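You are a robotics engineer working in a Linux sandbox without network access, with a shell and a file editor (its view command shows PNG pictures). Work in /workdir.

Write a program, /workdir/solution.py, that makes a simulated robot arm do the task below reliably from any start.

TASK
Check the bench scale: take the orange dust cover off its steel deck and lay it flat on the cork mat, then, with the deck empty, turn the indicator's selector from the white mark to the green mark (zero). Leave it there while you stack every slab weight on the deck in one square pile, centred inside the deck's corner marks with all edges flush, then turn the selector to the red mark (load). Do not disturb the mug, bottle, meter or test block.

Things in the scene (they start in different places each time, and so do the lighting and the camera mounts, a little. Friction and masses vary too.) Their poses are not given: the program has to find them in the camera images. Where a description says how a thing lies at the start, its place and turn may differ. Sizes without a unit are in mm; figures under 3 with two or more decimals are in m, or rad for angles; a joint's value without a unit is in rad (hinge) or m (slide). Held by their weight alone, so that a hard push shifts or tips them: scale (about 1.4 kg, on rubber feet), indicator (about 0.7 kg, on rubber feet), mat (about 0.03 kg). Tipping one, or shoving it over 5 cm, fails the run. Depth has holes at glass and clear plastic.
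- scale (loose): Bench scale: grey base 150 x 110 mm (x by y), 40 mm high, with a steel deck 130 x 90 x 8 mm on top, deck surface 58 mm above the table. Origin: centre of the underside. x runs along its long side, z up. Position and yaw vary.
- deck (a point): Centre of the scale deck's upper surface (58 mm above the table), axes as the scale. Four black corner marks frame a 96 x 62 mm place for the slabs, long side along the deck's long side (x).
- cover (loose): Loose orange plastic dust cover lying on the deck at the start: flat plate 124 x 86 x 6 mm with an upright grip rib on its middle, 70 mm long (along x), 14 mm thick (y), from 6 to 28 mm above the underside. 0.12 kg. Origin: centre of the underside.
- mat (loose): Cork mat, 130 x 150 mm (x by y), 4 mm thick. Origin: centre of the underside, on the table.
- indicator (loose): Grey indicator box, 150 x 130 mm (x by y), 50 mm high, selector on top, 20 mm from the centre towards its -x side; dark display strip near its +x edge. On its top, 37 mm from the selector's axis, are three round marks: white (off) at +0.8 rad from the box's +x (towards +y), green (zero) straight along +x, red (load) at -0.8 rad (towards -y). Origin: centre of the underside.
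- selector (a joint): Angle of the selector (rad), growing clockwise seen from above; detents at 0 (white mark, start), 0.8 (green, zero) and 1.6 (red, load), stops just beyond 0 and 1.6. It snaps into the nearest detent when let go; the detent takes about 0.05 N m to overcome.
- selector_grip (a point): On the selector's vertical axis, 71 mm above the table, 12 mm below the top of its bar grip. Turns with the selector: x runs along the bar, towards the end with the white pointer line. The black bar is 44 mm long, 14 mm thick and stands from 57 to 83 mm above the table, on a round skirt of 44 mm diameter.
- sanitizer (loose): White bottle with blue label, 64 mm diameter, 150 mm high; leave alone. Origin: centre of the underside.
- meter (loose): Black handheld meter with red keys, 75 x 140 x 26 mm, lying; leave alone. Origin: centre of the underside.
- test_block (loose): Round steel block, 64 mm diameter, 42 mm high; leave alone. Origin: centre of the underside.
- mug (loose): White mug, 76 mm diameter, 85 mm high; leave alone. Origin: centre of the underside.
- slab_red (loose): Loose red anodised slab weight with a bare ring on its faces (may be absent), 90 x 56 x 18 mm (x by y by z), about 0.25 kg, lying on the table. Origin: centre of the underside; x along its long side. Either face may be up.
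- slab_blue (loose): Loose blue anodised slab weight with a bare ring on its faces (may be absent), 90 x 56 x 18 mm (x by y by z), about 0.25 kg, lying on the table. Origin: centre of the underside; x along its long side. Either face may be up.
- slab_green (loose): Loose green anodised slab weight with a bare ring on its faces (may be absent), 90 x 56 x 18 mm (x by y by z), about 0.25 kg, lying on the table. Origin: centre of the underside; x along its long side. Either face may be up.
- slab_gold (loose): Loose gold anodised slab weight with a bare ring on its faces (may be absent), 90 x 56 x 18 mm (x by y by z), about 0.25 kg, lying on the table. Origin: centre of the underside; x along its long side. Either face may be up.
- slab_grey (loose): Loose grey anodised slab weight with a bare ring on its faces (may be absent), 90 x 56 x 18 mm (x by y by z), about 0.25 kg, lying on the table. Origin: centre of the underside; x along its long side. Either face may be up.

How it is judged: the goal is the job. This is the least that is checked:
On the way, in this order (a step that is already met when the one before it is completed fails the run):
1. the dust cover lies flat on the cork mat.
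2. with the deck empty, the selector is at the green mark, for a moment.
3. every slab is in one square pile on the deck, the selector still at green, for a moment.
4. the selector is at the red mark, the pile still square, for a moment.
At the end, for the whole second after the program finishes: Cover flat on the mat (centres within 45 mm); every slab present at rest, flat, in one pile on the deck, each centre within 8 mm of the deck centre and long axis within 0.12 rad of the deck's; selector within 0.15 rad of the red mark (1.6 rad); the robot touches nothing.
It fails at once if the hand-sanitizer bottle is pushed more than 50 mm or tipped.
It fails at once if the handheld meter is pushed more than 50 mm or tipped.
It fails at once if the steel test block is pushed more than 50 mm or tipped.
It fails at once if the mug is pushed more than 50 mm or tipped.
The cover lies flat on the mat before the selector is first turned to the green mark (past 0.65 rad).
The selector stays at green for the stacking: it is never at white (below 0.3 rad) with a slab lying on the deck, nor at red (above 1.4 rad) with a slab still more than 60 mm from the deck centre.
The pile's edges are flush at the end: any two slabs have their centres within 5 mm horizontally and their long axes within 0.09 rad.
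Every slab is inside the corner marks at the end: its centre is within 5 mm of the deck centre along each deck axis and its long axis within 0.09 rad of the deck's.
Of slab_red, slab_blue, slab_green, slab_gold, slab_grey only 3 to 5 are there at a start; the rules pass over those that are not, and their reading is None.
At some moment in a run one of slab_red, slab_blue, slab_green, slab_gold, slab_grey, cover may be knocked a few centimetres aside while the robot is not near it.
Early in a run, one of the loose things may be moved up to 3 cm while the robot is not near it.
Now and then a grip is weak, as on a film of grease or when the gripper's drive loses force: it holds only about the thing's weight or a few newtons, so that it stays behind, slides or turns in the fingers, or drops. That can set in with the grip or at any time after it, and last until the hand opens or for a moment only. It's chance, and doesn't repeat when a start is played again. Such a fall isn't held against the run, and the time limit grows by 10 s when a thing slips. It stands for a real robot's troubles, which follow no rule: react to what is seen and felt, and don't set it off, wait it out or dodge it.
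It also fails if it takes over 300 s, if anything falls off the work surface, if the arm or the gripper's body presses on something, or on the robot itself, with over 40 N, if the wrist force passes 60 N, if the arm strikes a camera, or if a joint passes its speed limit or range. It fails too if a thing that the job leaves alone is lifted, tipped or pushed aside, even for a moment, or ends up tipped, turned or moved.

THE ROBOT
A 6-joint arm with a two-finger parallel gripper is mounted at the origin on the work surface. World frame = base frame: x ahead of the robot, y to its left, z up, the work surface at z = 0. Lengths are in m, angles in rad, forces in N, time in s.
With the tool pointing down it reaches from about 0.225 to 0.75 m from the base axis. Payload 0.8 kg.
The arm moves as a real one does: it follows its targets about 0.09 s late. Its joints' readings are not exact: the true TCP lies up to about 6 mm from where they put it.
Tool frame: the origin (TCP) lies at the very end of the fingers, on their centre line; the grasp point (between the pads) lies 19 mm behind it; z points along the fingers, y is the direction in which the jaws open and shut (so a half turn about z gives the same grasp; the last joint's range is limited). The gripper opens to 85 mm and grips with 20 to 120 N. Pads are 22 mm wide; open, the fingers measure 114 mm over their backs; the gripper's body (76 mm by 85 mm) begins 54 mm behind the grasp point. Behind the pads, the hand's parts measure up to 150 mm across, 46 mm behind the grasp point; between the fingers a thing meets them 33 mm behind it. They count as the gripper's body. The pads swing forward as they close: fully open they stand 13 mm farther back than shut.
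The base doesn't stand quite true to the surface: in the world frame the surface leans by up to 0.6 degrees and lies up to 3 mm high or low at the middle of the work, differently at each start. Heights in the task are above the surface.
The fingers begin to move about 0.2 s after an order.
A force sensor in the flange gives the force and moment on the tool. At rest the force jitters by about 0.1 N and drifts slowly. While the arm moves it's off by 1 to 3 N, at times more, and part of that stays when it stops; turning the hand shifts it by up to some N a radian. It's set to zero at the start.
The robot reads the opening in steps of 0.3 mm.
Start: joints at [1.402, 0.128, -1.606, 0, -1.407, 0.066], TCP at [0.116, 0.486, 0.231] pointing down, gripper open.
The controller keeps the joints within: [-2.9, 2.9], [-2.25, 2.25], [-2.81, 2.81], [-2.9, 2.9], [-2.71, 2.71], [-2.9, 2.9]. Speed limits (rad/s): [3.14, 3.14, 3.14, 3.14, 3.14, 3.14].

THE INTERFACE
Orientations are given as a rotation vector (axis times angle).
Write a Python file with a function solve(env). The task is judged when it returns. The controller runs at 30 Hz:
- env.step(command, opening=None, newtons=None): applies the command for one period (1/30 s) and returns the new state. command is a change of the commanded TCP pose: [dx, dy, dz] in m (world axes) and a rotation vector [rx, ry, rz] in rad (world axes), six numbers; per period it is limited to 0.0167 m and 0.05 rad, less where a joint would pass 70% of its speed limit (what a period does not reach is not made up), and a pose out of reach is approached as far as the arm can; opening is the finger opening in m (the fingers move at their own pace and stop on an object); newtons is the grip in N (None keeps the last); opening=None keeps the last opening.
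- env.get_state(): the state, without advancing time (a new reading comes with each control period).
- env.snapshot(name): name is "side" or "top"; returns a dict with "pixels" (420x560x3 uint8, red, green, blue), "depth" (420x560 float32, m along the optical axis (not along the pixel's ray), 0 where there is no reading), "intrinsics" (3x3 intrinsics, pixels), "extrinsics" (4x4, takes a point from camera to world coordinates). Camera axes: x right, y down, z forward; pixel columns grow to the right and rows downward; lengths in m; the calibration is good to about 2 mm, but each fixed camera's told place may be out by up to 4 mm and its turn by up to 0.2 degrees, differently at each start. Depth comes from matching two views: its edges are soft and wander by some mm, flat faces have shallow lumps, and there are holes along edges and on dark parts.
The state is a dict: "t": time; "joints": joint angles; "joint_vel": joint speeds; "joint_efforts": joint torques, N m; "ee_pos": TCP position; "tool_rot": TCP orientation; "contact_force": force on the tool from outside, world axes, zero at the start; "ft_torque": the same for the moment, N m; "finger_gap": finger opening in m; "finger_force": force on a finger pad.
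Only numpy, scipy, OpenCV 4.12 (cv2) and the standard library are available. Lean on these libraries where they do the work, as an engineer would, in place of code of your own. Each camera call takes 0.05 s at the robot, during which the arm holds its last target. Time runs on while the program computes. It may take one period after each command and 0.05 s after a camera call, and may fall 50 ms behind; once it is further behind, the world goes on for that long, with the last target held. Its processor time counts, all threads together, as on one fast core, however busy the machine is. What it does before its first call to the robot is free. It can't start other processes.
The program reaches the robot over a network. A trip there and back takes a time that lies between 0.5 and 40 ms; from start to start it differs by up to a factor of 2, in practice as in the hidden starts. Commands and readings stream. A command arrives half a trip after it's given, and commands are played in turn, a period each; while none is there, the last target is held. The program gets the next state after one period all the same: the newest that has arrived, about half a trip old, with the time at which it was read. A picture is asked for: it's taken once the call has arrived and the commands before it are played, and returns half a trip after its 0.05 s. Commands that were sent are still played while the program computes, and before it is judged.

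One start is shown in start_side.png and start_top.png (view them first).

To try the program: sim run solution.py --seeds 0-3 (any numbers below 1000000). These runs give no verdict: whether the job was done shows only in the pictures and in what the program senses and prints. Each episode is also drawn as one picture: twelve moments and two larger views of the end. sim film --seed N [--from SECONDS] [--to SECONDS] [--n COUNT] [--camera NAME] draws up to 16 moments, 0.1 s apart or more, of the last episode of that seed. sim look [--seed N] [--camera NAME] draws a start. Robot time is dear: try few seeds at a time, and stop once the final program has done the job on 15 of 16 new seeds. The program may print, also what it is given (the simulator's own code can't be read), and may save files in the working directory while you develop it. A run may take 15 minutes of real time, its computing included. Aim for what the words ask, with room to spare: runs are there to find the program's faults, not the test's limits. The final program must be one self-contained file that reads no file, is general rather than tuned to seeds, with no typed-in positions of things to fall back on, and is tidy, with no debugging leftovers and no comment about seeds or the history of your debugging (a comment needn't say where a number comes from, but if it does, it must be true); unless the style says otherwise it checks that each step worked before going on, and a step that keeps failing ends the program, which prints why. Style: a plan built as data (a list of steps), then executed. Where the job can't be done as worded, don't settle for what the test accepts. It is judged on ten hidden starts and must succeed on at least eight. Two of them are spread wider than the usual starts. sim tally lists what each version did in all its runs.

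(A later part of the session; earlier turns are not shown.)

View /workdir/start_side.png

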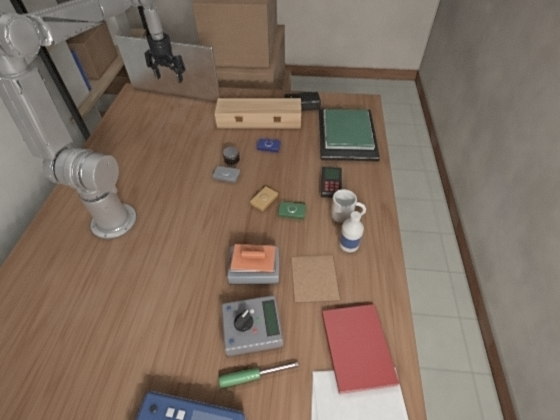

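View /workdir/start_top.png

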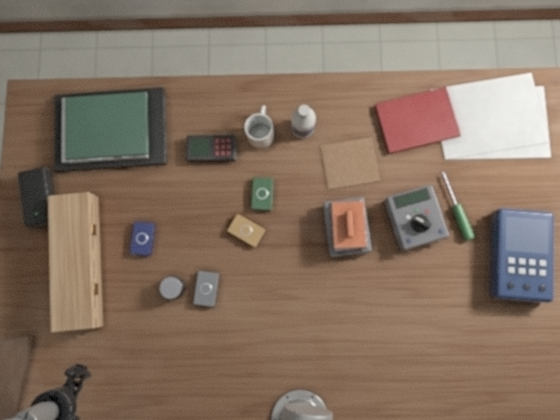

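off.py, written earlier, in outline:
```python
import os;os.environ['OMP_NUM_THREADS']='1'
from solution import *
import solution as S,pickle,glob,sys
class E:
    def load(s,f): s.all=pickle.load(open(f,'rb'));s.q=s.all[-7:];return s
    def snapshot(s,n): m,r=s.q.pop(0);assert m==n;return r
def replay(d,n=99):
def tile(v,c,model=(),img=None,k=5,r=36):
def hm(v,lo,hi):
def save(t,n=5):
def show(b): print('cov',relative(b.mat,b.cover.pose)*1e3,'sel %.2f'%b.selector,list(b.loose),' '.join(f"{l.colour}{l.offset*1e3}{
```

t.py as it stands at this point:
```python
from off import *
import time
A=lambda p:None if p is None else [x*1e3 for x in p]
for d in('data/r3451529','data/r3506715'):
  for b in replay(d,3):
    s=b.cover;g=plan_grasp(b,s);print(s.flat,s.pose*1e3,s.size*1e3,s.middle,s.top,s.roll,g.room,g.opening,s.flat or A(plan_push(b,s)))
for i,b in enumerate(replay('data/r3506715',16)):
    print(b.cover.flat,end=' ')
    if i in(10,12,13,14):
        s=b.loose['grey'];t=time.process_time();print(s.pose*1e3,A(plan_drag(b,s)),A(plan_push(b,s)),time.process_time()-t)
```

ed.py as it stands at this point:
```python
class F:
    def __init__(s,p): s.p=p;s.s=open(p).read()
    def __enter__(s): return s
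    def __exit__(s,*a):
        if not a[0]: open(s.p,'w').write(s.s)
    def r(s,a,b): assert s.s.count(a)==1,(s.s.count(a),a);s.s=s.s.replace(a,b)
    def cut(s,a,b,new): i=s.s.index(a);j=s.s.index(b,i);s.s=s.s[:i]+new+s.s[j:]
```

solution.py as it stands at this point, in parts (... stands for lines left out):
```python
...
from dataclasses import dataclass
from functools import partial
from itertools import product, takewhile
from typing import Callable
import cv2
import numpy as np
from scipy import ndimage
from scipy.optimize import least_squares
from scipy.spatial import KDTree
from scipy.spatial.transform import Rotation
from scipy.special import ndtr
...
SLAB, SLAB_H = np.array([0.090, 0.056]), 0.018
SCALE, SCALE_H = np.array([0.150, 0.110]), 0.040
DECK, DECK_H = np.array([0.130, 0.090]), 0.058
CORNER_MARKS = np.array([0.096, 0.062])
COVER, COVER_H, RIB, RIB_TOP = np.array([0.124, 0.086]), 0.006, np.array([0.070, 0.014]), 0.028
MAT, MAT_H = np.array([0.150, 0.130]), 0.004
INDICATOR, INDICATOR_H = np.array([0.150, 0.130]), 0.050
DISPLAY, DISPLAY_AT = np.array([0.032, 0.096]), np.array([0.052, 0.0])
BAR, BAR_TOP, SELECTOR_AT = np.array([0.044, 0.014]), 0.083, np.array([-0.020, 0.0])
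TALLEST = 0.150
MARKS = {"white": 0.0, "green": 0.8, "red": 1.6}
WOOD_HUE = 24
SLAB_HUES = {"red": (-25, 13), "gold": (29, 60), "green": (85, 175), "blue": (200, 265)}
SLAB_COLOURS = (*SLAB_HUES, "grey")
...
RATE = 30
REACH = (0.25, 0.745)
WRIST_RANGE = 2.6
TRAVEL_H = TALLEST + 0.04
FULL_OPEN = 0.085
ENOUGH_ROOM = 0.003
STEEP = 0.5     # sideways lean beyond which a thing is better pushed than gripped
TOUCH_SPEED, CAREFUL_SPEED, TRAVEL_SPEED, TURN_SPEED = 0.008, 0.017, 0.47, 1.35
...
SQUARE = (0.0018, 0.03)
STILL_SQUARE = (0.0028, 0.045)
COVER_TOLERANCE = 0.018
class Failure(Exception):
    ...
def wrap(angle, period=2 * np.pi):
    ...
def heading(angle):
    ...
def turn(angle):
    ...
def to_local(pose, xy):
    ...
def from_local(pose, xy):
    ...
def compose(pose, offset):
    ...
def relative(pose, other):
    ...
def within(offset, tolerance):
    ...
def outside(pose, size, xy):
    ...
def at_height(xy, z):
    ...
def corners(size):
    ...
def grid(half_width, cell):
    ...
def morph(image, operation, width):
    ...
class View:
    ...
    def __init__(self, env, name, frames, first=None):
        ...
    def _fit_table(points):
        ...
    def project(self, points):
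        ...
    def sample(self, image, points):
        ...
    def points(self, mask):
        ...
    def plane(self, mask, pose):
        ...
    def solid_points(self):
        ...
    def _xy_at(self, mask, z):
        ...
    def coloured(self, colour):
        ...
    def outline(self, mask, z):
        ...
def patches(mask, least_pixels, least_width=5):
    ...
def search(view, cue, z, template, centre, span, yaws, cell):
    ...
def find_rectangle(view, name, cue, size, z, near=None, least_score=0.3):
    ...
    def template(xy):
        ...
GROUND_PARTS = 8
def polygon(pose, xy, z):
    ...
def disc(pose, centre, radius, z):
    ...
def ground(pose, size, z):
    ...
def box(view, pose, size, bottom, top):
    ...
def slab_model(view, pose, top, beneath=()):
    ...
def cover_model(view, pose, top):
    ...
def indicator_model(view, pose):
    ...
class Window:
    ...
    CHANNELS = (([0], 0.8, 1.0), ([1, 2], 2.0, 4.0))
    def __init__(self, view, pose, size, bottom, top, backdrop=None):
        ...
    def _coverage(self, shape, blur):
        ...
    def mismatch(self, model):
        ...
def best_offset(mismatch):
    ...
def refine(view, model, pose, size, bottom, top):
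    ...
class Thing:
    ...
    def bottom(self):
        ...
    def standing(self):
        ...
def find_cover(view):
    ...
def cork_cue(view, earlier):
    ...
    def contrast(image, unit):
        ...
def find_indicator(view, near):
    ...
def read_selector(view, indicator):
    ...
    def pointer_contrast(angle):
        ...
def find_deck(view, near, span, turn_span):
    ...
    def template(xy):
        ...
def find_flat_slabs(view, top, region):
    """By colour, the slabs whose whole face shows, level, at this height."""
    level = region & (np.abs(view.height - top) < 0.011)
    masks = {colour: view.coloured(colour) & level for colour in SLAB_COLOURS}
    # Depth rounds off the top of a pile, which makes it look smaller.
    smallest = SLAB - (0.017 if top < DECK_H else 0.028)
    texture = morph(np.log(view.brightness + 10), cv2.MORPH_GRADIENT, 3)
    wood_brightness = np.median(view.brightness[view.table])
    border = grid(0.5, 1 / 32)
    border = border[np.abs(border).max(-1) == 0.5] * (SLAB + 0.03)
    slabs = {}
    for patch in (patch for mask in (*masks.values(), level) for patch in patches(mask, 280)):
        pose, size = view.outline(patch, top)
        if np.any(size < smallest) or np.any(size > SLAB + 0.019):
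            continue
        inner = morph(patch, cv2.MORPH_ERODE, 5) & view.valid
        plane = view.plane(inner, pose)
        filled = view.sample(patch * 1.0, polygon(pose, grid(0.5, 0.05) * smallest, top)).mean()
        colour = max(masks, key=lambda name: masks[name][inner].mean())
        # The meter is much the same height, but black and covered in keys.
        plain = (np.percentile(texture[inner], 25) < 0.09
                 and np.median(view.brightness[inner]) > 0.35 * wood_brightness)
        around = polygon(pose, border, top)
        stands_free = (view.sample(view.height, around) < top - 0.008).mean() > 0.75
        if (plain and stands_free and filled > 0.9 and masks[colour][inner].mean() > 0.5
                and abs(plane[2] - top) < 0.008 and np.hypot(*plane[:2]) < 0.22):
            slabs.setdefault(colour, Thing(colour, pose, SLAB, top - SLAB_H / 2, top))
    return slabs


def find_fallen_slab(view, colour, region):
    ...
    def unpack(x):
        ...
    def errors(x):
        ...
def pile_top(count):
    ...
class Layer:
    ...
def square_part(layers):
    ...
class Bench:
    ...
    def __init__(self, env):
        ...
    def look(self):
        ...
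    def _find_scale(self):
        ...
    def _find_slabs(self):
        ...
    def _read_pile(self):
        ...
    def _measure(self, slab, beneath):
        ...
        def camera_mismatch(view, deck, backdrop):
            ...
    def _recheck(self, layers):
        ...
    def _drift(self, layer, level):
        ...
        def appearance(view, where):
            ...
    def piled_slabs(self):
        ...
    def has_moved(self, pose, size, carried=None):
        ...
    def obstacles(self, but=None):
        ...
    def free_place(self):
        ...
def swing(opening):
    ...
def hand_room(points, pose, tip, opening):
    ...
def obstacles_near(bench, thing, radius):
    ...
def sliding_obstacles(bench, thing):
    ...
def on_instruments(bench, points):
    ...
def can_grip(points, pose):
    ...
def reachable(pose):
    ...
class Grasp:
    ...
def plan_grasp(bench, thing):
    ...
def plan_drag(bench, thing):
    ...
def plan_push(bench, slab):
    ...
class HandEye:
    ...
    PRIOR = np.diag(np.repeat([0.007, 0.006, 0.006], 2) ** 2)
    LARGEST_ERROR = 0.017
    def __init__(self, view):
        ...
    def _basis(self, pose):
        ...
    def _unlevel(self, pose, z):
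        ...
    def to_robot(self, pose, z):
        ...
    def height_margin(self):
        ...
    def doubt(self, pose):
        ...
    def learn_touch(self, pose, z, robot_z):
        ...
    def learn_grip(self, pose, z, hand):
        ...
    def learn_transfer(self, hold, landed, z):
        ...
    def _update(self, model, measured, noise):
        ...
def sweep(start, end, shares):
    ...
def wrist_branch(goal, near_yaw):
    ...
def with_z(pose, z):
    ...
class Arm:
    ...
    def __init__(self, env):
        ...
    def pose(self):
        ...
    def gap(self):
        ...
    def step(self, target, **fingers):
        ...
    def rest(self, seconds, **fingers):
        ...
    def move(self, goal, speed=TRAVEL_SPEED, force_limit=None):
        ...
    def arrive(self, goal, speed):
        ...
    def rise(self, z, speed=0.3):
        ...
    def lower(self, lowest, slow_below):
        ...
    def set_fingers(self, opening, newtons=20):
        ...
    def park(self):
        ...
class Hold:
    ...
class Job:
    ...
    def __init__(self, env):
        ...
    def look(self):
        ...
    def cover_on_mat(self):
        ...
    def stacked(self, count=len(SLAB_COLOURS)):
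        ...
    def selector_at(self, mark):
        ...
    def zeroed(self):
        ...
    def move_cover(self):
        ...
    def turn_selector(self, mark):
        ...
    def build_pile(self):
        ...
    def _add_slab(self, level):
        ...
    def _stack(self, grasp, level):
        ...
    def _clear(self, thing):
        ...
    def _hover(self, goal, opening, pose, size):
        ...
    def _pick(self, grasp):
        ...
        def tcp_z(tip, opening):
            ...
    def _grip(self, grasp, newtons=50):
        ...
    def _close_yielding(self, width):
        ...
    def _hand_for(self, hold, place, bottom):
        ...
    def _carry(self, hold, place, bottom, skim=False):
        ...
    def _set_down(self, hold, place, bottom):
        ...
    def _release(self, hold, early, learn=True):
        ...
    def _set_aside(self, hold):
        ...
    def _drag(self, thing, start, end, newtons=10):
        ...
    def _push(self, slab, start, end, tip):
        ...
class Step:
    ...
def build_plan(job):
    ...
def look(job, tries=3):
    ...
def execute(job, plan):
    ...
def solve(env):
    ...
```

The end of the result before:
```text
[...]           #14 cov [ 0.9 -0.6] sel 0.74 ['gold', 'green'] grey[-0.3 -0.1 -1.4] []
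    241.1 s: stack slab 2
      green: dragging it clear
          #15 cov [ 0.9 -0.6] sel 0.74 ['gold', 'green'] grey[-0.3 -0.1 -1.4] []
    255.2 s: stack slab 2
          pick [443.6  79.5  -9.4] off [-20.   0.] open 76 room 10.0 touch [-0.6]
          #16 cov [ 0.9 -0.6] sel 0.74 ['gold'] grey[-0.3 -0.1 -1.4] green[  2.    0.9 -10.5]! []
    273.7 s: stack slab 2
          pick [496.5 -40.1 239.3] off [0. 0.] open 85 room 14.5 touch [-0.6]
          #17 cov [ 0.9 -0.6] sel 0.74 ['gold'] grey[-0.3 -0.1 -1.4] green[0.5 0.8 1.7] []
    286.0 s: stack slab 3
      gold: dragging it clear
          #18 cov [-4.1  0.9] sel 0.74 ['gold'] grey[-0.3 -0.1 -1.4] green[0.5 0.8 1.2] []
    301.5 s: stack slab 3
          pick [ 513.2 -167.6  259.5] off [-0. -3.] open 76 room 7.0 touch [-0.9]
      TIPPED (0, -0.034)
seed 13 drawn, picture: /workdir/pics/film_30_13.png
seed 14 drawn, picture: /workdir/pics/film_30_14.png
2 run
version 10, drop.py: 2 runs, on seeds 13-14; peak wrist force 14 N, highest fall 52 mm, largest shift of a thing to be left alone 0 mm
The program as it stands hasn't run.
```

```bash
cd /workdir; cat > t.py <<'E'
from off import *
bd=grid(.5,1/32);bd=bd[abs(bd).max(-1)==.5]*(SLAB+.03)
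for d in glob.glob('data/r*'):
 for i,b in enumerate(replay(d,13)):
  if b.deck_empty or b.deck is None: continue
  v=b.top;tx=morph(np.log(v.brightness+10),cv2.MORPH_GRADIENT,3);z=pile_top(max(len(b.pile),1));lv=(outside(b.deck,SCALE,v.xy)<.03)&(abs(v.height-z)<.011)
  for c in SLAB_COLOURS:
    for p in patches(v.coloured(c)&lv,280):
        po,sz=v.outline(p,z);n=morph(p,cv2.MORPH_ERODE,5)
        print(d,i,c,sz*1e3,v.plane(n,po)*[100,100,1e3],'free %.2f tex %.3f'%((v.sample(v.height,polygon(po,bd,z))<z-.008).mean(),np.percentile(tx[n],25)))
E
python3 t.py
```

```text
data/r3451529 7 blue [91.8 59.1] [ 0.6 -3.3 76.7] free 1.00 tex 0.036
data/r3451529 8 blue [91.9 58.3] [ 2.  -5.5 75.7] free 1.00 tex 0.038
data/r3451529 9 gold [87.9 51.9] [ 2.2 -5.7 94.9] free 1.00 tex 0.015
data/r3451529 10 gold [88.  55.7] [-0.7 -2.9 94.4] free 0.84 tex 0.015
data/r3451529 11 gold [87.  53.4] [ 0.3 -7.3 94.9] free 0.84 tex 0.015
data/r3451529 12 gold [86.2 55.7] [-1.3 -5.6 94.1] free 0.84 tex 0.015
data/r3506715 6 gold [87.2 59.1] [-7.1 -3.1 74.3] free 1.00 tex 0.018
data/r3506715 7 gold [89.9 59.2] [-7.5 -2.  74.7] free 1.00 tex 0.017
data/r3506715 8 gold [91.4 56.7] [-7.6 -1.8 74.9] free 1.00 tex 0.019
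data/r3506715 9 red [85.  51.2] [-6.8 -4.5 93.3] free 1.00 tex 0.038
data/r3506715 10 red [86.1 49.9] [-12.   -2.9  93.8] free 1.00 tex 0.036
data/r3506715 11 red [78.1 50.3] [-5.1 -1.9 93.5] free 1.00 tex 0.031
data/r3506715 12 red [82.1 47.3] [-5.2 -4.3 92.4] free 1.00 tex 0.033
data/r3271589 9 grey [91.5 74.6] [ 3.3 -4.6 75.6] free 1.00 tex 0.018
data/r3271589 10 grey [89.4 76.7] [ 0.8 -5.2 75.7] free 1.00 tex 0.019
data/r3271589 12 grey [91.6 74.5] [ 3.2 -2.8 74.9] free 1.00 tex 0.018
```

```bash
cd /workdir; python3 - <<'E'
from ed import F
with F('src/a.py') as f:
    f.r("""    # Depth rounds off the top of a pile, which makes it look smaller.
    smallest = SLAB - (0.017 if top < DECK_H else 0.028)
""","""    # Depth blurs outlines more on the scale than on the table.
    slack = 0.018 if top < DECK_H else 0.03
""")
    f.r("np.any(size < smallest) or np.any(size > SLAB + 0.019)","np.any(np.abs(size - SLAB) > slack)")
    f.r("        filled = view.sample(patch * 1.0, polygon(pose, grid(0.5, 0.05) * smallest, top)).mean()\n","        core = polygon(pose, grid(0.5, 0.05) * (SLAB - slack), top)\n        filled = view.sample(patch * 1.0, core).mean()\n")
E
sh mk; sed -n '1,/^def pile_top/p' solution.py
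```

```bash
cd /workdir; sim run solution.py --seeds 100-103; sim tally | tail -2
```

```text
"""Bench-scale check: cover to the mat, selector to zero, slabs on the deck, selector to load.

The job is a list of steps (build_plan), each with an action and a test. The executor looks at
the bench, acts on the first step whose test fails and looks again, so whatever slips or is
knocked aside is put right before the job goes on.

Units are m, rad, N and s. A pose is (x, y, yaw). Things are located in the bench frame: the top
camera's idea of the world, levelled to the table. HandEye maps that frame to the robot's.
"""
from dataclasses import dataclass
from functools import partial
from itertools import product, takewhile
from typing import Callable

import cv2
import numpy as np
from scipy import ndimage
from scipy.optimize import least_squares
from scipy.spatial import KDTree
from scipy.spatial.transform import Rotation
from scipy.special import ndtr

# The things.
SLAB, SLAB_H = np.array([0.090, 0.056]), 0.018
SCALE, SCALE_H = np.array([0.150, 0.110]), 0.040
DECK, DECK_H = np.array([0.130, 0.090]), 0.058
CORNER_MARKS = np.array([0.096, 0.062])
COVER, COVER_H, RIB, RIB_TOP = np.array([0.124, 0.086]), 0.006, np.array([0.070, 0.014]), 0.028
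MAT, MAT_H = np.array([0.150, 0.130]), 0.004
INDICATOR, INDICATOR_H = np.array([0.150, 0.130]), 0.050
DISPLAY, DISPLAY_AT = np.array([0.032, 0.096]), np.array([0.052, 0.0])
BAR, BAR_TOP, SELECTOR_AT = np.array([0.044, 0.014]), 0.083, np.array([-0.020, 0.0])
TALLEST = 0.150
MARKS = {"white": 0.0, "green": 0.8, "red": 1.6}
WOOD_HUE = 24
SLAB_HUES = {"red": (-25, 13), "gold": (29, 60), "green": (85, 175), "blue": (200, 265)}
SLAB_COLOURS = (*SLAB_HUES, "grey")

# The robot.
RATE = 30
REACH = (0.25, 0.745)
WRIST_RANGE = 2.6
TRAVEL_H = TALLEST + 0.04
FULL_OPEN = 0.085
ENOUGH_ROOM = 0.003
STEEP = 0.5     # sideways lean beyond which a thing is better pushed than gripped
TOUCH_SPEED, CAREFUL_SPEED, TRAVEL_SPEED, TURN_SPEED = 0.008, 0.017, 0.47, 1.35

# How well the job is to be done: (distance, angle) from the deck's centre and axis.
SQUARE = (0.0018, 0.03)
STILL_SQUARE = (0.0028, 0.045)
COVER_TOLERANCE = 0.018


class Failure(Exception):
    """An action or a look did not work out; the message says why."""


# ---------------------------------------------------------------- geometry

def wrap(angle, period=2 * np.pi):
    return (angle + period / 2) % period - period / 2


def heading(angle):
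    return np.stack([np.cos(angle), np.sin(angle)], -1)


def turn(angle):
    return np.array([heading(angle), heading(angle + np.pi / 2)]).T


def to_local(pose, xy):
    return (xy - pose[:2]) @ turn(pose[2])


def from_local(pose, xy):
    return np.asarray(xy) @ turn(pose[2]).T + pose[:2]


def compose(pose, offset):
    return np.r_[from_local(pose, offset[:2]), pose[2] + offset[2]]


def relative(pose, other):
    """Offset of `other` from `pose`, for things that look the same after a half turn."""
    return np.r_[to_local(pose, other[:2]), wrap(other[2] - pose[2], np.pi)]


def within(offset, tolerance):
    return np.hypot(*offset[:2]) < tolerance[0] and abs(offset[2]) < tolerance[1]


def outside(pose, size, xy):
    """How far points lie outside a rectangle; negative inside it."""
    return (np.abs(to_local(pose, xy)) - size / 2).max(-1)


def at_height(xy, z):
    return np.concatenate([xy, np.full(xy.shape[:-1] + (1,), z)], -1)


def corners(size):
    return np.array([[1, 1], [-1, 1], [-1, -1], [1, -1]]) * size / 2


def grid(half_width, cell):
    n = int(half_width / cell)
    return np.moveaxis(np.mgrid[-n:n + 1, -n:n + 1], 0, -1) * cell


def morph(image, operation, width):
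    kernel = np.ones((width, width), np.uint8)
    return cv2.morphologyEx(image.astype(np.float32), operation, kernel).astype(image.dtype)


# ---------------------------------------------------------------- pictures

class View:
    """A few frames of one camera, averaged, with each pixel's place and height on the bench."""

    def __init__(self, env, name, frames, first=None):
        shots = [env.snapshot(name) for _ in range(frames)]
        self.intrinsics = shots[0]["intrinsics"]
        axes, eye = shots[0]["extrinsics"][:3, :3], shots[0]["extrinsics"][:3, 3]
        self.rgb = np.mean([shot["pixels"] for shot in shots], 0, dtype=np.float32)

        depths = np.array([shot["depth"] for shot in shots])
        weight = cv2.GaussianBlur((depths > 0).mean(0, dtype=np.float32), (0, 0), 0.8)
        depth = cv2.GaussianBlur(depths.mean(0), (0, 0), 0.8) / np.maximum(weight, 1e-6)
        self.valid = weight > 0.3
        rows, columns = np.indices(depth.shape)
        pixels = np.stack([columns, rows, np.ones(depth.shape)], -1)
        rays = pixels @ (axes @ np.linalg.inv(self.intrinsics)).T
        points = eye + rays * depth[..., None]
        middle, plane = self._fit_table(points[::4, ::4][self.valid[::4, ::4]])
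        self.height = (points[..., 2] - points[..., :2] @ plane[:2] - plane[2]) * self.valid

        # Depth gives the table's lean well but its level poorly, so only the lean is taken.
        self.pivot = first.pivot if first else np.r_[middle, 0]
        self.lean = first.lean if first else Rotation.from_rotvec([plane[1], -plane[0], 0])
        level = self.lean.inv().as_matrix()
        self.axes, self.eye = level @ axes, self.pivot + level @ (eye - self.pivot)
        rays = rays @ level.T
        self.slant = rays[..., :2] / rays[..., 2:]
        self.xy = self.eye[:2] + self.slant * (self.height - self.eye[2])[..., None]
        self.in_reach = np.linalg.norm(self.xy, axis=-1) < REACH[1] + 0.1
        self.table = self.valid & self.in_reach & (np.abs(self.height) < 0.004)
        self.raised = self.height > 0.011

        # Hue and redness are taken against the wood, which cancels the tint of the light.
        smooth = cv2.GaussianBlur(self.rgb, (0, 0), 0.6) + 1
        hue, self.saturation, _ = cv2.split(cv2.cvtColor(smooth / 256, cv2.COLOR_RGB2HSV))
        self.hue = hue - np.median(hue[self.table]) + WOOD_HUE
        redness = np.log(smooth[..., 0] / smooth[..., 1])
        self.redness = redness - np.median(redness[self.table])
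        self.brightness = self.rgb.mean(-1)

    @staticmethod
    def _fit_table(points):
        points = points[(np.hypot(*points.T[:2]) < REACH[1] + 0.1) & (np.abs(points[:, 2]) < 0.03)]
        design, z = at_height(points[:, :2], 1), points[:, 2]
        plane = np.array([0, 0, np.median(z)])
        for tolerance in (0.012, 0.006, 0.004, 0.004):
            near = np.abs(z - design @ plane) < tolerance
            plane = np.linalg.lstsq(design[near], z[near], rcond=None)[0]
        return points[:, :2].mean(0), plane

    def project(self, points):
        pixels = (points - self.eye) @ self.axes @ self.intrinsics.T
        return pixels[..., :2] / pixels[..., 2:]

    def sample(self, image, points):
        where = np.moveaxis(self.project(points), -1, 0)[::-1]
        return ndimage.map_coordinates(image, where, np.float32, order=1)

    def points(self, mask):
        return np.c_[self.xy[mask], self.height[mask]]

    def plane(self, mask, pose):
        """The slopes of a patch along x and y, and its height at the pose."""
        points = self.points(mask & self.valid)
        return np.linalg.lstsq(at_height(points[:, :2] - pose[:2], 1), points[:, 2], rcond=None)[0]

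    def solid_points(self):
        """Points on all that stands on the table, with the soft depth edges made into steps
        and moved out by a pixel, as they wander."""
        high = morph(self.height, cv2.MORPH_DILATE, 7)
        low = morph(np.where(self.valid, self.height, high), cv2.MORPH_ERODE, 7)
        height = np.where(self.height > (high + low) / 2, high, low) * self.raised
        height = morph(height * morph(height > 0.012, cv2.MORPH_OPEN, 3), cv2.MORPH_DILATE, 3)
        mask = (height > 0) & morph(self.in_reach, cv2.MORPH_DILATE, 31)
        return np.c_[self._xy_at(mask, height[mask, None]), height[mask]]

    def _xy_at(self, mask, z):
        return self.eye[:2] + self.slant[mask] * (z - self.eye[2])

    def coloured(self, colour):
        if colour == "grey":
            return self.saturation < 0.12
        if colour == "orange":
            return (self.redness > 0.07) & (np.abs(self.hue - 21) < 10)
        low, high = SLAB_HUES[colour]
        return (self.saturation >= 0.12) & ((self.hue - low) % 360 < high - low)

    def outline(self, mask, z):
        """Pose and size of the smallest rectangle round a patch that lies at height z."""
        centre, size, degrees = cv2.minAreaRect((self._xy_at(mask, z) * 1000).astype(np.float32))
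        yaw = np.radians(degrees + 90 * (size[1] > size[0]))
        return np.r_[np.array(centre) / 1000, wrap(yaw, np.pi)], np.sort(size)[::-1] / 1000


def patches(mask, least_pixels, least_width=5):
    """The connected parts of a mask, largest first, with holes filled and slivers removed."""
    solid = np.zeros(mask.shape, np.uint8)
    contours = cv2.findContours(mask.astype(np.uint8), cv2.RETR_LIST, cv2.CHAIN_APPROX_SIMPLE)[0]
    for contour in contours:
        if cv2.contourArea(contour) < 250:
            cv2.fillPoly(solid, [contour], 1)
    _, labels, stats, _ = cv2.connectedComponentsWithStats(
        morph(solid | mask, cv2.MORPH_OPEN, least_width))
    areas = stats[:, cv2.CC_STAT_AREA]
    return [labels == i for i in np.argsort(-areas) if i and areas[i] >= least_pixels]


def search(view, cue, z, template, centre, span, yaws, cell):
    """Pose and score of the best match of a flat template, at height z, to a cue image."""
    stencil = grid(0.116, cell)
    margin = len(stencil) // 2
    places = grid(span + 0.116, cell) + centre[:2]
    image = view.sample(cue.astype(np.float32), at_height(places, z))
    matches = []
    for yaw in yaws:
        kernel = template(stencil @ turn(yaw)).astype(np.float32)
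        _, score, _, (j, i) = cv2.minMaxLoc(cv2.matchTemplate(image, kernel, cv2.TM_CCORR))
        matches.append((np.r_[places[i + margin, j + margin], yaw], score))
    return max(matches, key=lambda match: match[1])


def find_rectangle(view, name, cue, size, z, near=None, least_score=0.3):
    """Pose of a rectangle that the cue fills and its surroundings do not."""
    def template(xy):
        distance = outside(np.zeros(3), size, xy)
        inner = np.clip(0.5 - distance / 0.004, 0, 1)
        band = np.clip(3.5 - distance / 0.004, 0, 1) - inner
        return inner / inner.sum() - band / band.sum()

    centre, span = (view.pivot, REACH[1]) if near is None else (near, 0.05)
    pose, score = search(view, cue * view.in_reach, z, template, centre, span,
                         np.radians(np.arange(-90, 90, 5)), 0.004)
    if score < least_score:
        raise Failure(f"cannot find the {name}")
    return pose


# ---------------------------------------------------------------- sub-pixel model fitting
# A model is a list of convex polygons in the bench frame, painted in order; it starts with the
# parts of the ground.

GROUND_PARTS = 8


def polygon(pose, xy, z):
    return at_height(from_local(pose, xy), z)


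def disc(pose, centre, radius, z):
    return polygon(pose, centre + radius * heading(np.arange(12) * np.pi / 6), z)


def ground(pose, size, z):
    """What surrounds a box, in parts so that each side and corner has its own shade."""
    tiles = []
    for side in map(np.array, product((-1, 0, 1), repeat=2)):
        if side.any():
            tile = corners(np.where(side, 0.04, size))
            tiles.append(polygon(pose, tile + side * (size + 0.04) / 2, z))
    return tiles


def box(view, pose, size, bottom, top):
    """The faces of an upright box that the camera sees."""
    low, high = polygon(pose, corners(size), bottom), polygon(pose, corners(size), top)
    sides = [np.array([low[i - 1], low[i], high[i], high[i - 1]]) for i in range(4)
             if heading(pose[2] + i * np.pi / 2) @ (view.eye - low[i])[:2] > 0]
    return sides + [high]


def slab_model(view, pose, top, beneath=()):
    piece = corners(np.array([0.004, 0.008])) + [0.015, 0]
    ring = [polygon(pose + [0, 0, i * np.pi / 6], piece, top) for i in range(12)]
    return [*ground(pose, SLAB, top), *beneath, *box(view, pose, SLAB, top - SLAB_H, top), *ring]


def cover_model(view, pose, top):
    return (ground(pose, COVER, top) + [polygon(pose, corners(COVER), top - COVER_H / 2)]
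            + box(view, pose, RIB, top, top - COVER_H + RIB_TOP))


def indicator_model(view, pose):
    marks = [disc(pose, SELECTOR_AT + 0.037 * heading(MARKS["green"] - angle), 0.006, INDICATOR_H)
             for angle in MARKS.values()]
    return (ground(pose, INDICATOR, INDICATOR_H) + box(view, pose, INDICATOR, 0, INDICATOR_H)
            + [polygon(pose, DISPLAY_AT + corners(DISPLAY), INDICATOR_H)] + marks
            + [disc(pose, SELECTOR_AT, BAR[0] / 2, INDICATOR_H + 0.005)])


class Window:
    """The pixels of a view that show an upright box, to compare with painted models.
    The backdrop is an earlier view of what lies behind the box."""

    # Channels of YCrCb, their blur in pixels and their weight; shadows hardly touch the colour.
    CHANNELS = (([0], 0.8, 1.0), ([1, 2], 2.0, 4.0))

    def __init__(self, view, pose, size, bottom, top, backdrop=None):
        hull = view.project(np.vstack([polygon(pose, corners(size), z) for z in (bottom, top)]))
        mask = np.zeros(view.height.shape, np.uint8)
        cv2.fillConvexPoly(mask, cv2.convexHull(hull.round().astype(np.int32)), 1)
        rows, columns = np.nonzero(mask)
        self.view, self.pixels = view, np.array([columns, rows], float)
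        colours = cv2.cvtColor(view.rgb, cv2.COLOR_RGB2YCrCb)[rows, columns]
        self.colours = colours - np.median(colours, 0)
        self.backdrop = backdrop and cv2.cvtColor(backdrop.rgb, cv2.COLOR_RGB2YCrCb)[rows, columns]

    def _coverage(self, shape, blur):
        """Share of each blurred pixel that a polygon covers."""
        vertices = self.view.project(shape)
        normals = (np.roll(vertices, -1, 0) - vertices)[:, ::-1] * [1, -1]
        normals /= np.linalg.norm(normals, axis=1, keepdims=True) + 1e-9
        normals *= np.sign((vertices.mean(0) - vertices[0]) @ normals[0])
        inside = ndtr((normals @ self.pixels - (normals * vertices).sum(1)[:, None]) / blur)
        if len(shape) == 4:
            return np.maximum(inside[:2] + inside[2:] - 1, 0).prod(0)
        return inside.min(0)

    def mismatch(self, model):
        """Pixel errors left when each polygon is given the colour that suits it best."""
        errors = []
        for channels, blur, weight in self.CHANNELS:
            free, shares = np.ones(len(self.colours)), []
            for shape in reversed(model):
                shares.append(np.minimum(free, self._coverage(shape, blur)))
                free = free - shares[-1]
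            for channel in channels:
                colours, basis = self.colours[:, channel], shares + [free]
                if self.backdrop is not None:
                    basis.append(sum(shares[-GROUND_PARTS:]) * self.backdrop[:, channel])
                basis = np.array(basis)
                damped = basis @ basis.T + 0.02 * np.eye(len(basis))
                paint = np.linalg.solve(damped, basis @ colours)
                errors.append(weight * (paint @ basis - colours))
        return np.concatenate(errors)


def best_offset(mismatch):
    """The small pose offset that makes the pixel errors least."""
    unit = np.array([0.001, 0.001, 0.025])
    result = least_squares(lambda x: mismatch(x * unit), np.zeros(3), loss="soft_l1", f_scale=8,
                           ftol=1e-4, max_nfev=15)
    return result.x * unit


def refine(view, model, pose, size, bottom, top):
    window = Window(view, pose, size + 0.016, bottom, top)
    return compose(pose, best_offset(lambda x: window.mismatch(model(view, compose(pose, x)))))


# ---------------------------------------------------------------- finding the things

@dataclass
class Thing:
    name: str           # a slab's colour, or "cover"
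    pose: np.ndarray    # of its outline from above, x along the longer side
    size: np.ndarray    # of that outline
    middle: float       # height of its centre
    top: float
    roll: float = 0.0   # slope of a slab's 56 mm edges
    flat: bool = True

    @property
    def bottom(self):
        return max(2 * self.middle - self.top, 0)

    @property
    def standing(self):
        return self.size.min() < SLAB_H + 0.016


def find_cover(view):
    found = patches(view.coloured("orange") & view.in_reach, 500)
    if not found:
        raise Failure("cannot find the cover")
    patch = max(found, key=lambda patch: np.median(view.redness[patch] * view.brightness[patch]))
    pose, size = view.outline(patch, np.median(view.height[patch]))
    plane = view.plane(morph(patch, cv2.MORPH_ERODE, 5), pose)
    height = np.percentile(view.height[patch & view.valid], 40)
    for bottom in (DECK_H, MAT_H):
        plate = bottom + COVER_H
        if abs(height - plate) < 0.009 and np.hypot(*plane[:2]) < 0.25:
            pose = find_rectangle(view, "cover", patch, COVER, plate, pose)
            pose = refine(view, partial(cover_model, top=plate), pose, COVER, plate, plate)
            return Thing("cover", pose, COVER, bottom + RIB_TOP / 2, bottom + RIB_TOP)
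    # It leans on something, so its rib lies downhill of its centre.
    slopes = plane[:2] @ turn(pose[2])
    rise = max(np.abs(slopes) @ size / 2, RIB_TOP - COVER_H)
    pose = compose(pose, np.r_[-0.014 * np.sin(np.arctan(slopes)), 0])
    return Thing("cover", pose, size, plane[2], plane[2] + rise, abs(np.arctan(slopes[1])), False)


def cork_cue(view, earlier):
    """The mat is a little brighter and yellower than the wood around it. Where the cover hides
    the table, the earlier cue stands."""
    red, green, blue = np.log(cv2.split(cv2.GaussianBlur(view.rgb, (0, 0), 1) + 1))
    wood = (view.valid & (np.abs(view.height) < 0.014) & (view.saturation > 0.2)
            & (np.abs(view.hue - 28) < 16))
    cover = morph(morph(view.coloured("orange"), cv2.MORPH_OPEN, 5), cv2.MORPH_DILATE, 7)
    wood &= ~cover

    def contrast(image, unit):
        around = cv2.blur(image * wood, (141, 141)) / (cv2.blur(wood * 1.0, (141, 141)) + 1e-6)
        return np.clip((image - around) / unit, 0, 2)

    cue = wood * (contrast(green, 0.15) + contrast(2 * green - red - blue, 0.04)) / 2
    return cue if earlier is None else np.where(cover, earlier, cue)


def find_indicator(view, near):
    cue = (np.abs(view.height - INDICATOR_H - 0.01) < 0.03) | ~view.valid
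    cue &= view.coloured("grey") | view.coloured("green") | (view.brightness < 50)
    pose = find_rectangle(view, "indicator", cue, INDICATOR, INDICATOR_H, near, least_score=0.5)
    strip = DISPLAY_AT + grid(0.4, 0.1) * DISPLAY
    pose = min((pose + [0, 0, quarter * np.pi / 2] for quarter in range(4)),
               key=lambda p: view.sample(view.brightness, polygon(p, strip, INDICATOR_H)).mean())
    return refine(view, indicator_model, pose, INDICATOR, 0, INDICATOR_H)


def read_selector(view, indicator):
    """The selector's angle, from the white line on its black bar."""
    def pointer_contrast(angle):
        bar = compose(indicator, np.r_[SELECTOR_AT, MARKS["green"] - angle])
        line = np.outer(np.linspace(0.006, 0.018, 7), [1, 0])
        pointer, *black = [view.sample(view.brightness, polygon(bar, xy, BAR_TOP)).mean()
                           for xy in (line, -line, line + [0, 0.005], line - [0, 0.005])]
        return pointer - np.mean(black)

    return max(np.arange(-0.3, 1.9, 0.04), key=pointer_contrast)


def find_deck(view, near, span, turn_span):
    """Pose of the empty deck, from its four corner marks."""
    def template(xy):
        corner = np.abs(xy) - CORNER_MARKS / 2
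        frame = np.exp(-0.5 * (corner.max(-1) / 0.002) ** 2)
        marks = frame * ndtr((corner.min(-1) + 0.012) / 0.002)
        gaps = frame * (corner.min(-1) < -0.02)
        return marks / marks.sum() - gaps / gaps.sum()

    dark = np.minimum(morph(np.log(view.brightness + 1), cv2.MORPH_BLACKHAT, 5), 0.15)
    pose, _ = search(view, dark, DECK_H, template, near, span,
                     near[2] + np.arange(-turn_span, turn_span + 0.01, 0.03), 0.001)
    pose, score = search(view, dark, DECK_H, template, pose, 0.002,
                         pose[2] + np.arange(-0.024, 0.025, 0.006), 0.0005)
    if score < 0.015:
        raise Failure("cannot see the deck's corner marks")
    return pose


def find_flat_slabs(view, top, region):
    """By colour, the slabs whose whole face shows, level, at this height."""
    level = region & (np.abs(view.height - top) < 0.011)
    masks = {colour: view.coloured(colour) & level for colour in SLAB_COLOURS}
    # Depth blurs outlines more on the scale than on the table.
    slack = 0.018 if top < DECK_H else 0.03
    texture = morph(np.log(view.brightness + 10), cv2.MORPH_GRADIENT, 3)
    wood_brightness = np.median(view.brightness[view.table])
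    border = grid(0.5, 1 / 32)
    border = border[np.abs(border).max(-1) == 0.5] * (SLAB + 0.03)
    slabs = {}
    for patch in (patch for mask in (*masks.values(), level) for patch in patches(mask, 280)):
        pose, size = view.outline(patch, top)
        if np.any(np.abs(size - SLAB) > slack):
            continue
        inner = morph(patch, cv2.MORPH_ERODE, 5) & view.valid
        plane = view.plane(inner, pose)
        core = polygon(pose, grid(0.5, 0.05) * (SLAB - slack), top)
        filled = view.sample(patch * 1.0, core).mean()
        colour = max(masks, key=lambda name: masks[name][inner].mean())
        # The meter is much the same height, but black and covered in keys.
        plain = (np.percentile(texture[inner], 25) < 0.09
                 and np.median(view.brightness[inner]) > 0.35 * wood_brightness)
        around = polygon(pose, border, top)
        stands_free = (view.sample(view.height, around) < top - 0.008).mean() > 0.75
        if (plain and stands_free and filled > 0.9 and masks[colour][inner].mean() > 0.5
                and abs(plane[2] - top) < 0.008 and np.hypot(*plane[:2]) < 0.22):
            slabs.setdefault(colour, Thing(colour, pose, SLAB, top - SLAB_H / 2, top))
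    return slabs


def find_fallen_slab(view, colour, region):
    """A slab in any attitude: a box fitted to its outline and to the depth inside that."""
    coloured = view.coloured(colour)
    found = patches(coloured & region, 100, least_width=4)
    if not found:
        return None
    patch = found[0]
    if colour != "grey":
        patch = patches(coloured & morph(patch, cv2.MORPH_DILATE, 13), 100, least_width=4)[0]
    inset = ndimage.distance_transform_edt(patch) * view.valid
    points = view.points(inset >= min(4, inset.max() - 1))
    directions = heading(np.arange(16) * np.pi / 8).T
    extents = (np.argwhere(patch)[:, ::-1] @ directions).max(0) + 0.5
    half = np.r_[SLAB, SLAB_H] / 2
    vertices = np.array(list(product((-1, 1), repeat=3))) * half

    def unpack(x):
        return x[:3] * 0.05, Rotation.from_euler("ZYX", x[3:]).as_matrix()

    def errors(x):
        centre, axes = unpack(x)
        facing = np.sign((view.eye - centre) @ axes)
        off_surface = ((points - centre) @ axes * facing - half).max(1)
        placed = vertices @ axes.T + centre
        return np.r_[off_surface / 0.003 * np.sqrt(20 / len(points)),
                     (view.project(placed) @ directions).max(0) - extents,
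                     min(placed[:, 2].min(), 0) / 0.001]

    centre = (points.mean(0) - [0, 0, SLAB_H * 0.7]) / 0.05
    yaw = view.outline(patch, points[:, 2].mean())[0][2]
    attitudes = ([(yaw, 0, roll) for roll in (0, -0.8, 0.8, 1.57)]
                 + [(yaw, pitch, 0) for pitch in (-0.5, 0.5)]
                 + [(yaw + 1.57, pitch, 0) for pitch in (-1.1, 1.1)])
    fits = [least_squares(errors, np.r_[centre, attitude], loss="soft_l1", max_nfev=30)
            for attitude in attitudes]
    centre, axes = unpack(min(fits, key=lambda fit: fit.cost).x)
    spans, top = axes[:2] * half, centre[2] + np.abs(axes[2]) @ half
    longest = spans[:, np.linalg.norm(spans, axis=0).argmax()]
    roll = np.arcsin(abs(axes[2, 1]))
    yaw = np.arctan2(-axes[0, 1], axes[1, 1]) if roll < 0.6 else np.arctan2(*longest[::-1])
    pose = np.r_[centre[:2], yaw]
    if top < SLAB_H + 0.008:
        return Thing(colour, pose, SLAB, SLAB_H / 2, SLAB_H)
    return Thing(colour, pose, 2 * np.abs(turn(yaw).T @ spans).sum(1), centre[2], top, roll, False)


def pile_top(count):
```

```text
seed 100: ran (235.16 s, 22.02 s of it while the program computed)
  peaks (forces smoothed over 0.04 s; joint_speed as a share of its limit): {'wrist_N': 10.39, 'joint_speed': 0.46}
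  printed:
      0.1 s: lay the cover on the mat
     20.8 s: lay the cover on the mat
      it slipped out of the fingers
     35.6 s: lay the cover on the mat
     55.3 s: turn the selector to green
     74.7 s: stack slab 1
     94.4 s: stack slab 1
    106.7 s: stack slab 2
    125.6 s: stack slab 3
    146.2 s: stack slab 3
    158.3 s: stack slab 4
      grey: dragging it clear
    171.9 s: stack slab 4
    194.9 s: turn the selector to red
      the bench has changed since it was checked
    212.7 s: turn the selector to red
    Done. Offsets from the deck (mm, mm, mrad): blue 0.6 1.2 2; gold 0.6 0.5 13; green 0.1 0.4 -0; grey 0.2 -0.9 9
seed 101: ran (192.27 s, 17.15 s of it while the program computed)
  peaks (forces smoothed over 0.04 s; joint_speed as a share of its limit): {'wrist_N': 9.4, 'joint_speed': 0.41}
  printed:
      0.1 s: lay the cover on the mat
      it slipped out of the fingers
     14.0 s: lay the cover on the mat
     35.2 s: turn the selector to green
     53.9 s: stack slab 1
     73.0 s: stack slab 1
     86.3 s: stack slab 2
      it slipped out of the fingers
     99.2 s: stack slab 2
    118.2 s: stack slab 3
    138.5 s: stack slab 3
    151.3 s: stack slab 4
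    171.0 s: turn the selector to red
    Done. Offsets from the deck (mm, mm, mrad): gold 0.3 -0.0 -2; grey 0.3 0.2 0; blue 0.2 -0.1 4; green -0.7 0.4 13
seed 102: ran (183.09 s, 18.0 s of it while the program computed)
  peaks (forces smoothed over 0.04 s; joint_speed as a share of its limit): {'wrist_N': 10.99, 'joint_speed': 0.52}
  printed:
      0.1 s: lay the cover on the mat
     21.6 s: turn the selector to green
     39.6 s: stack slab 1
     58.5 s: stack slab 2
     77.8 s: stack slab 3
     95.8 s: stack slab 4
    113.7 s: stack slab 5
      green: dragging it clear
    128.9 s: stack slab 5
    150.2 s: stack slab 5
    162.1 s: turn the selector to red
    Done. Offsets from the deck (mm, mm, mrad): gold 1.8 0.0 -4; grey 0.2 -1.0 5; red -0.2 0.9 -9; blue 0.1 0.7 5; green -0.5 0.5 8
seed 103: ran (129.92 s, 11.46 s of it while the program computed)
  peaks (forces smoothed over 0.04 s; joint_speed as a share of its limit): {'wrist_N': 9.39, 'joint_speed': 0.4}
  printed:
      0.1 s: lay the cover on the mat
     22.3 s: turn the selector to green
     40.2 s: stack slab 1
     59.9 s: stack slab 2
     77.9 s: stack slab 2
     90.6 s: stack slab 3
    109.4 s: turn the selector to red
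    Done. Offsets from the deck (mm, mm, mrad): red 1.3 0.7 -5; grey 1.1 -0.1 7; blue 0.6 0.3 7
seed 100 drawn, picture: /workdir/pics/film_34_100.png
seed 101 drawn, picture: /workdir/pics/film_34_101.png
seed 102 drawn, picture: /workdir/pics/film_34_102.png
seed 103 drawn, picture: /workdir/pics/film_34_103.png
4 run
version 10, drop.py: 2 runs, on seeds 13-14; peak wrist force 14 N, highest fall 52 mm, largest shift of a thing to be left alone 0 mm
version 11, solution.py as it stands: 4 runs, on seeds 100-103; peak wrist force 11 N, highest fall 0 mm, largest shift of a thing to be left alone 0 mm
```

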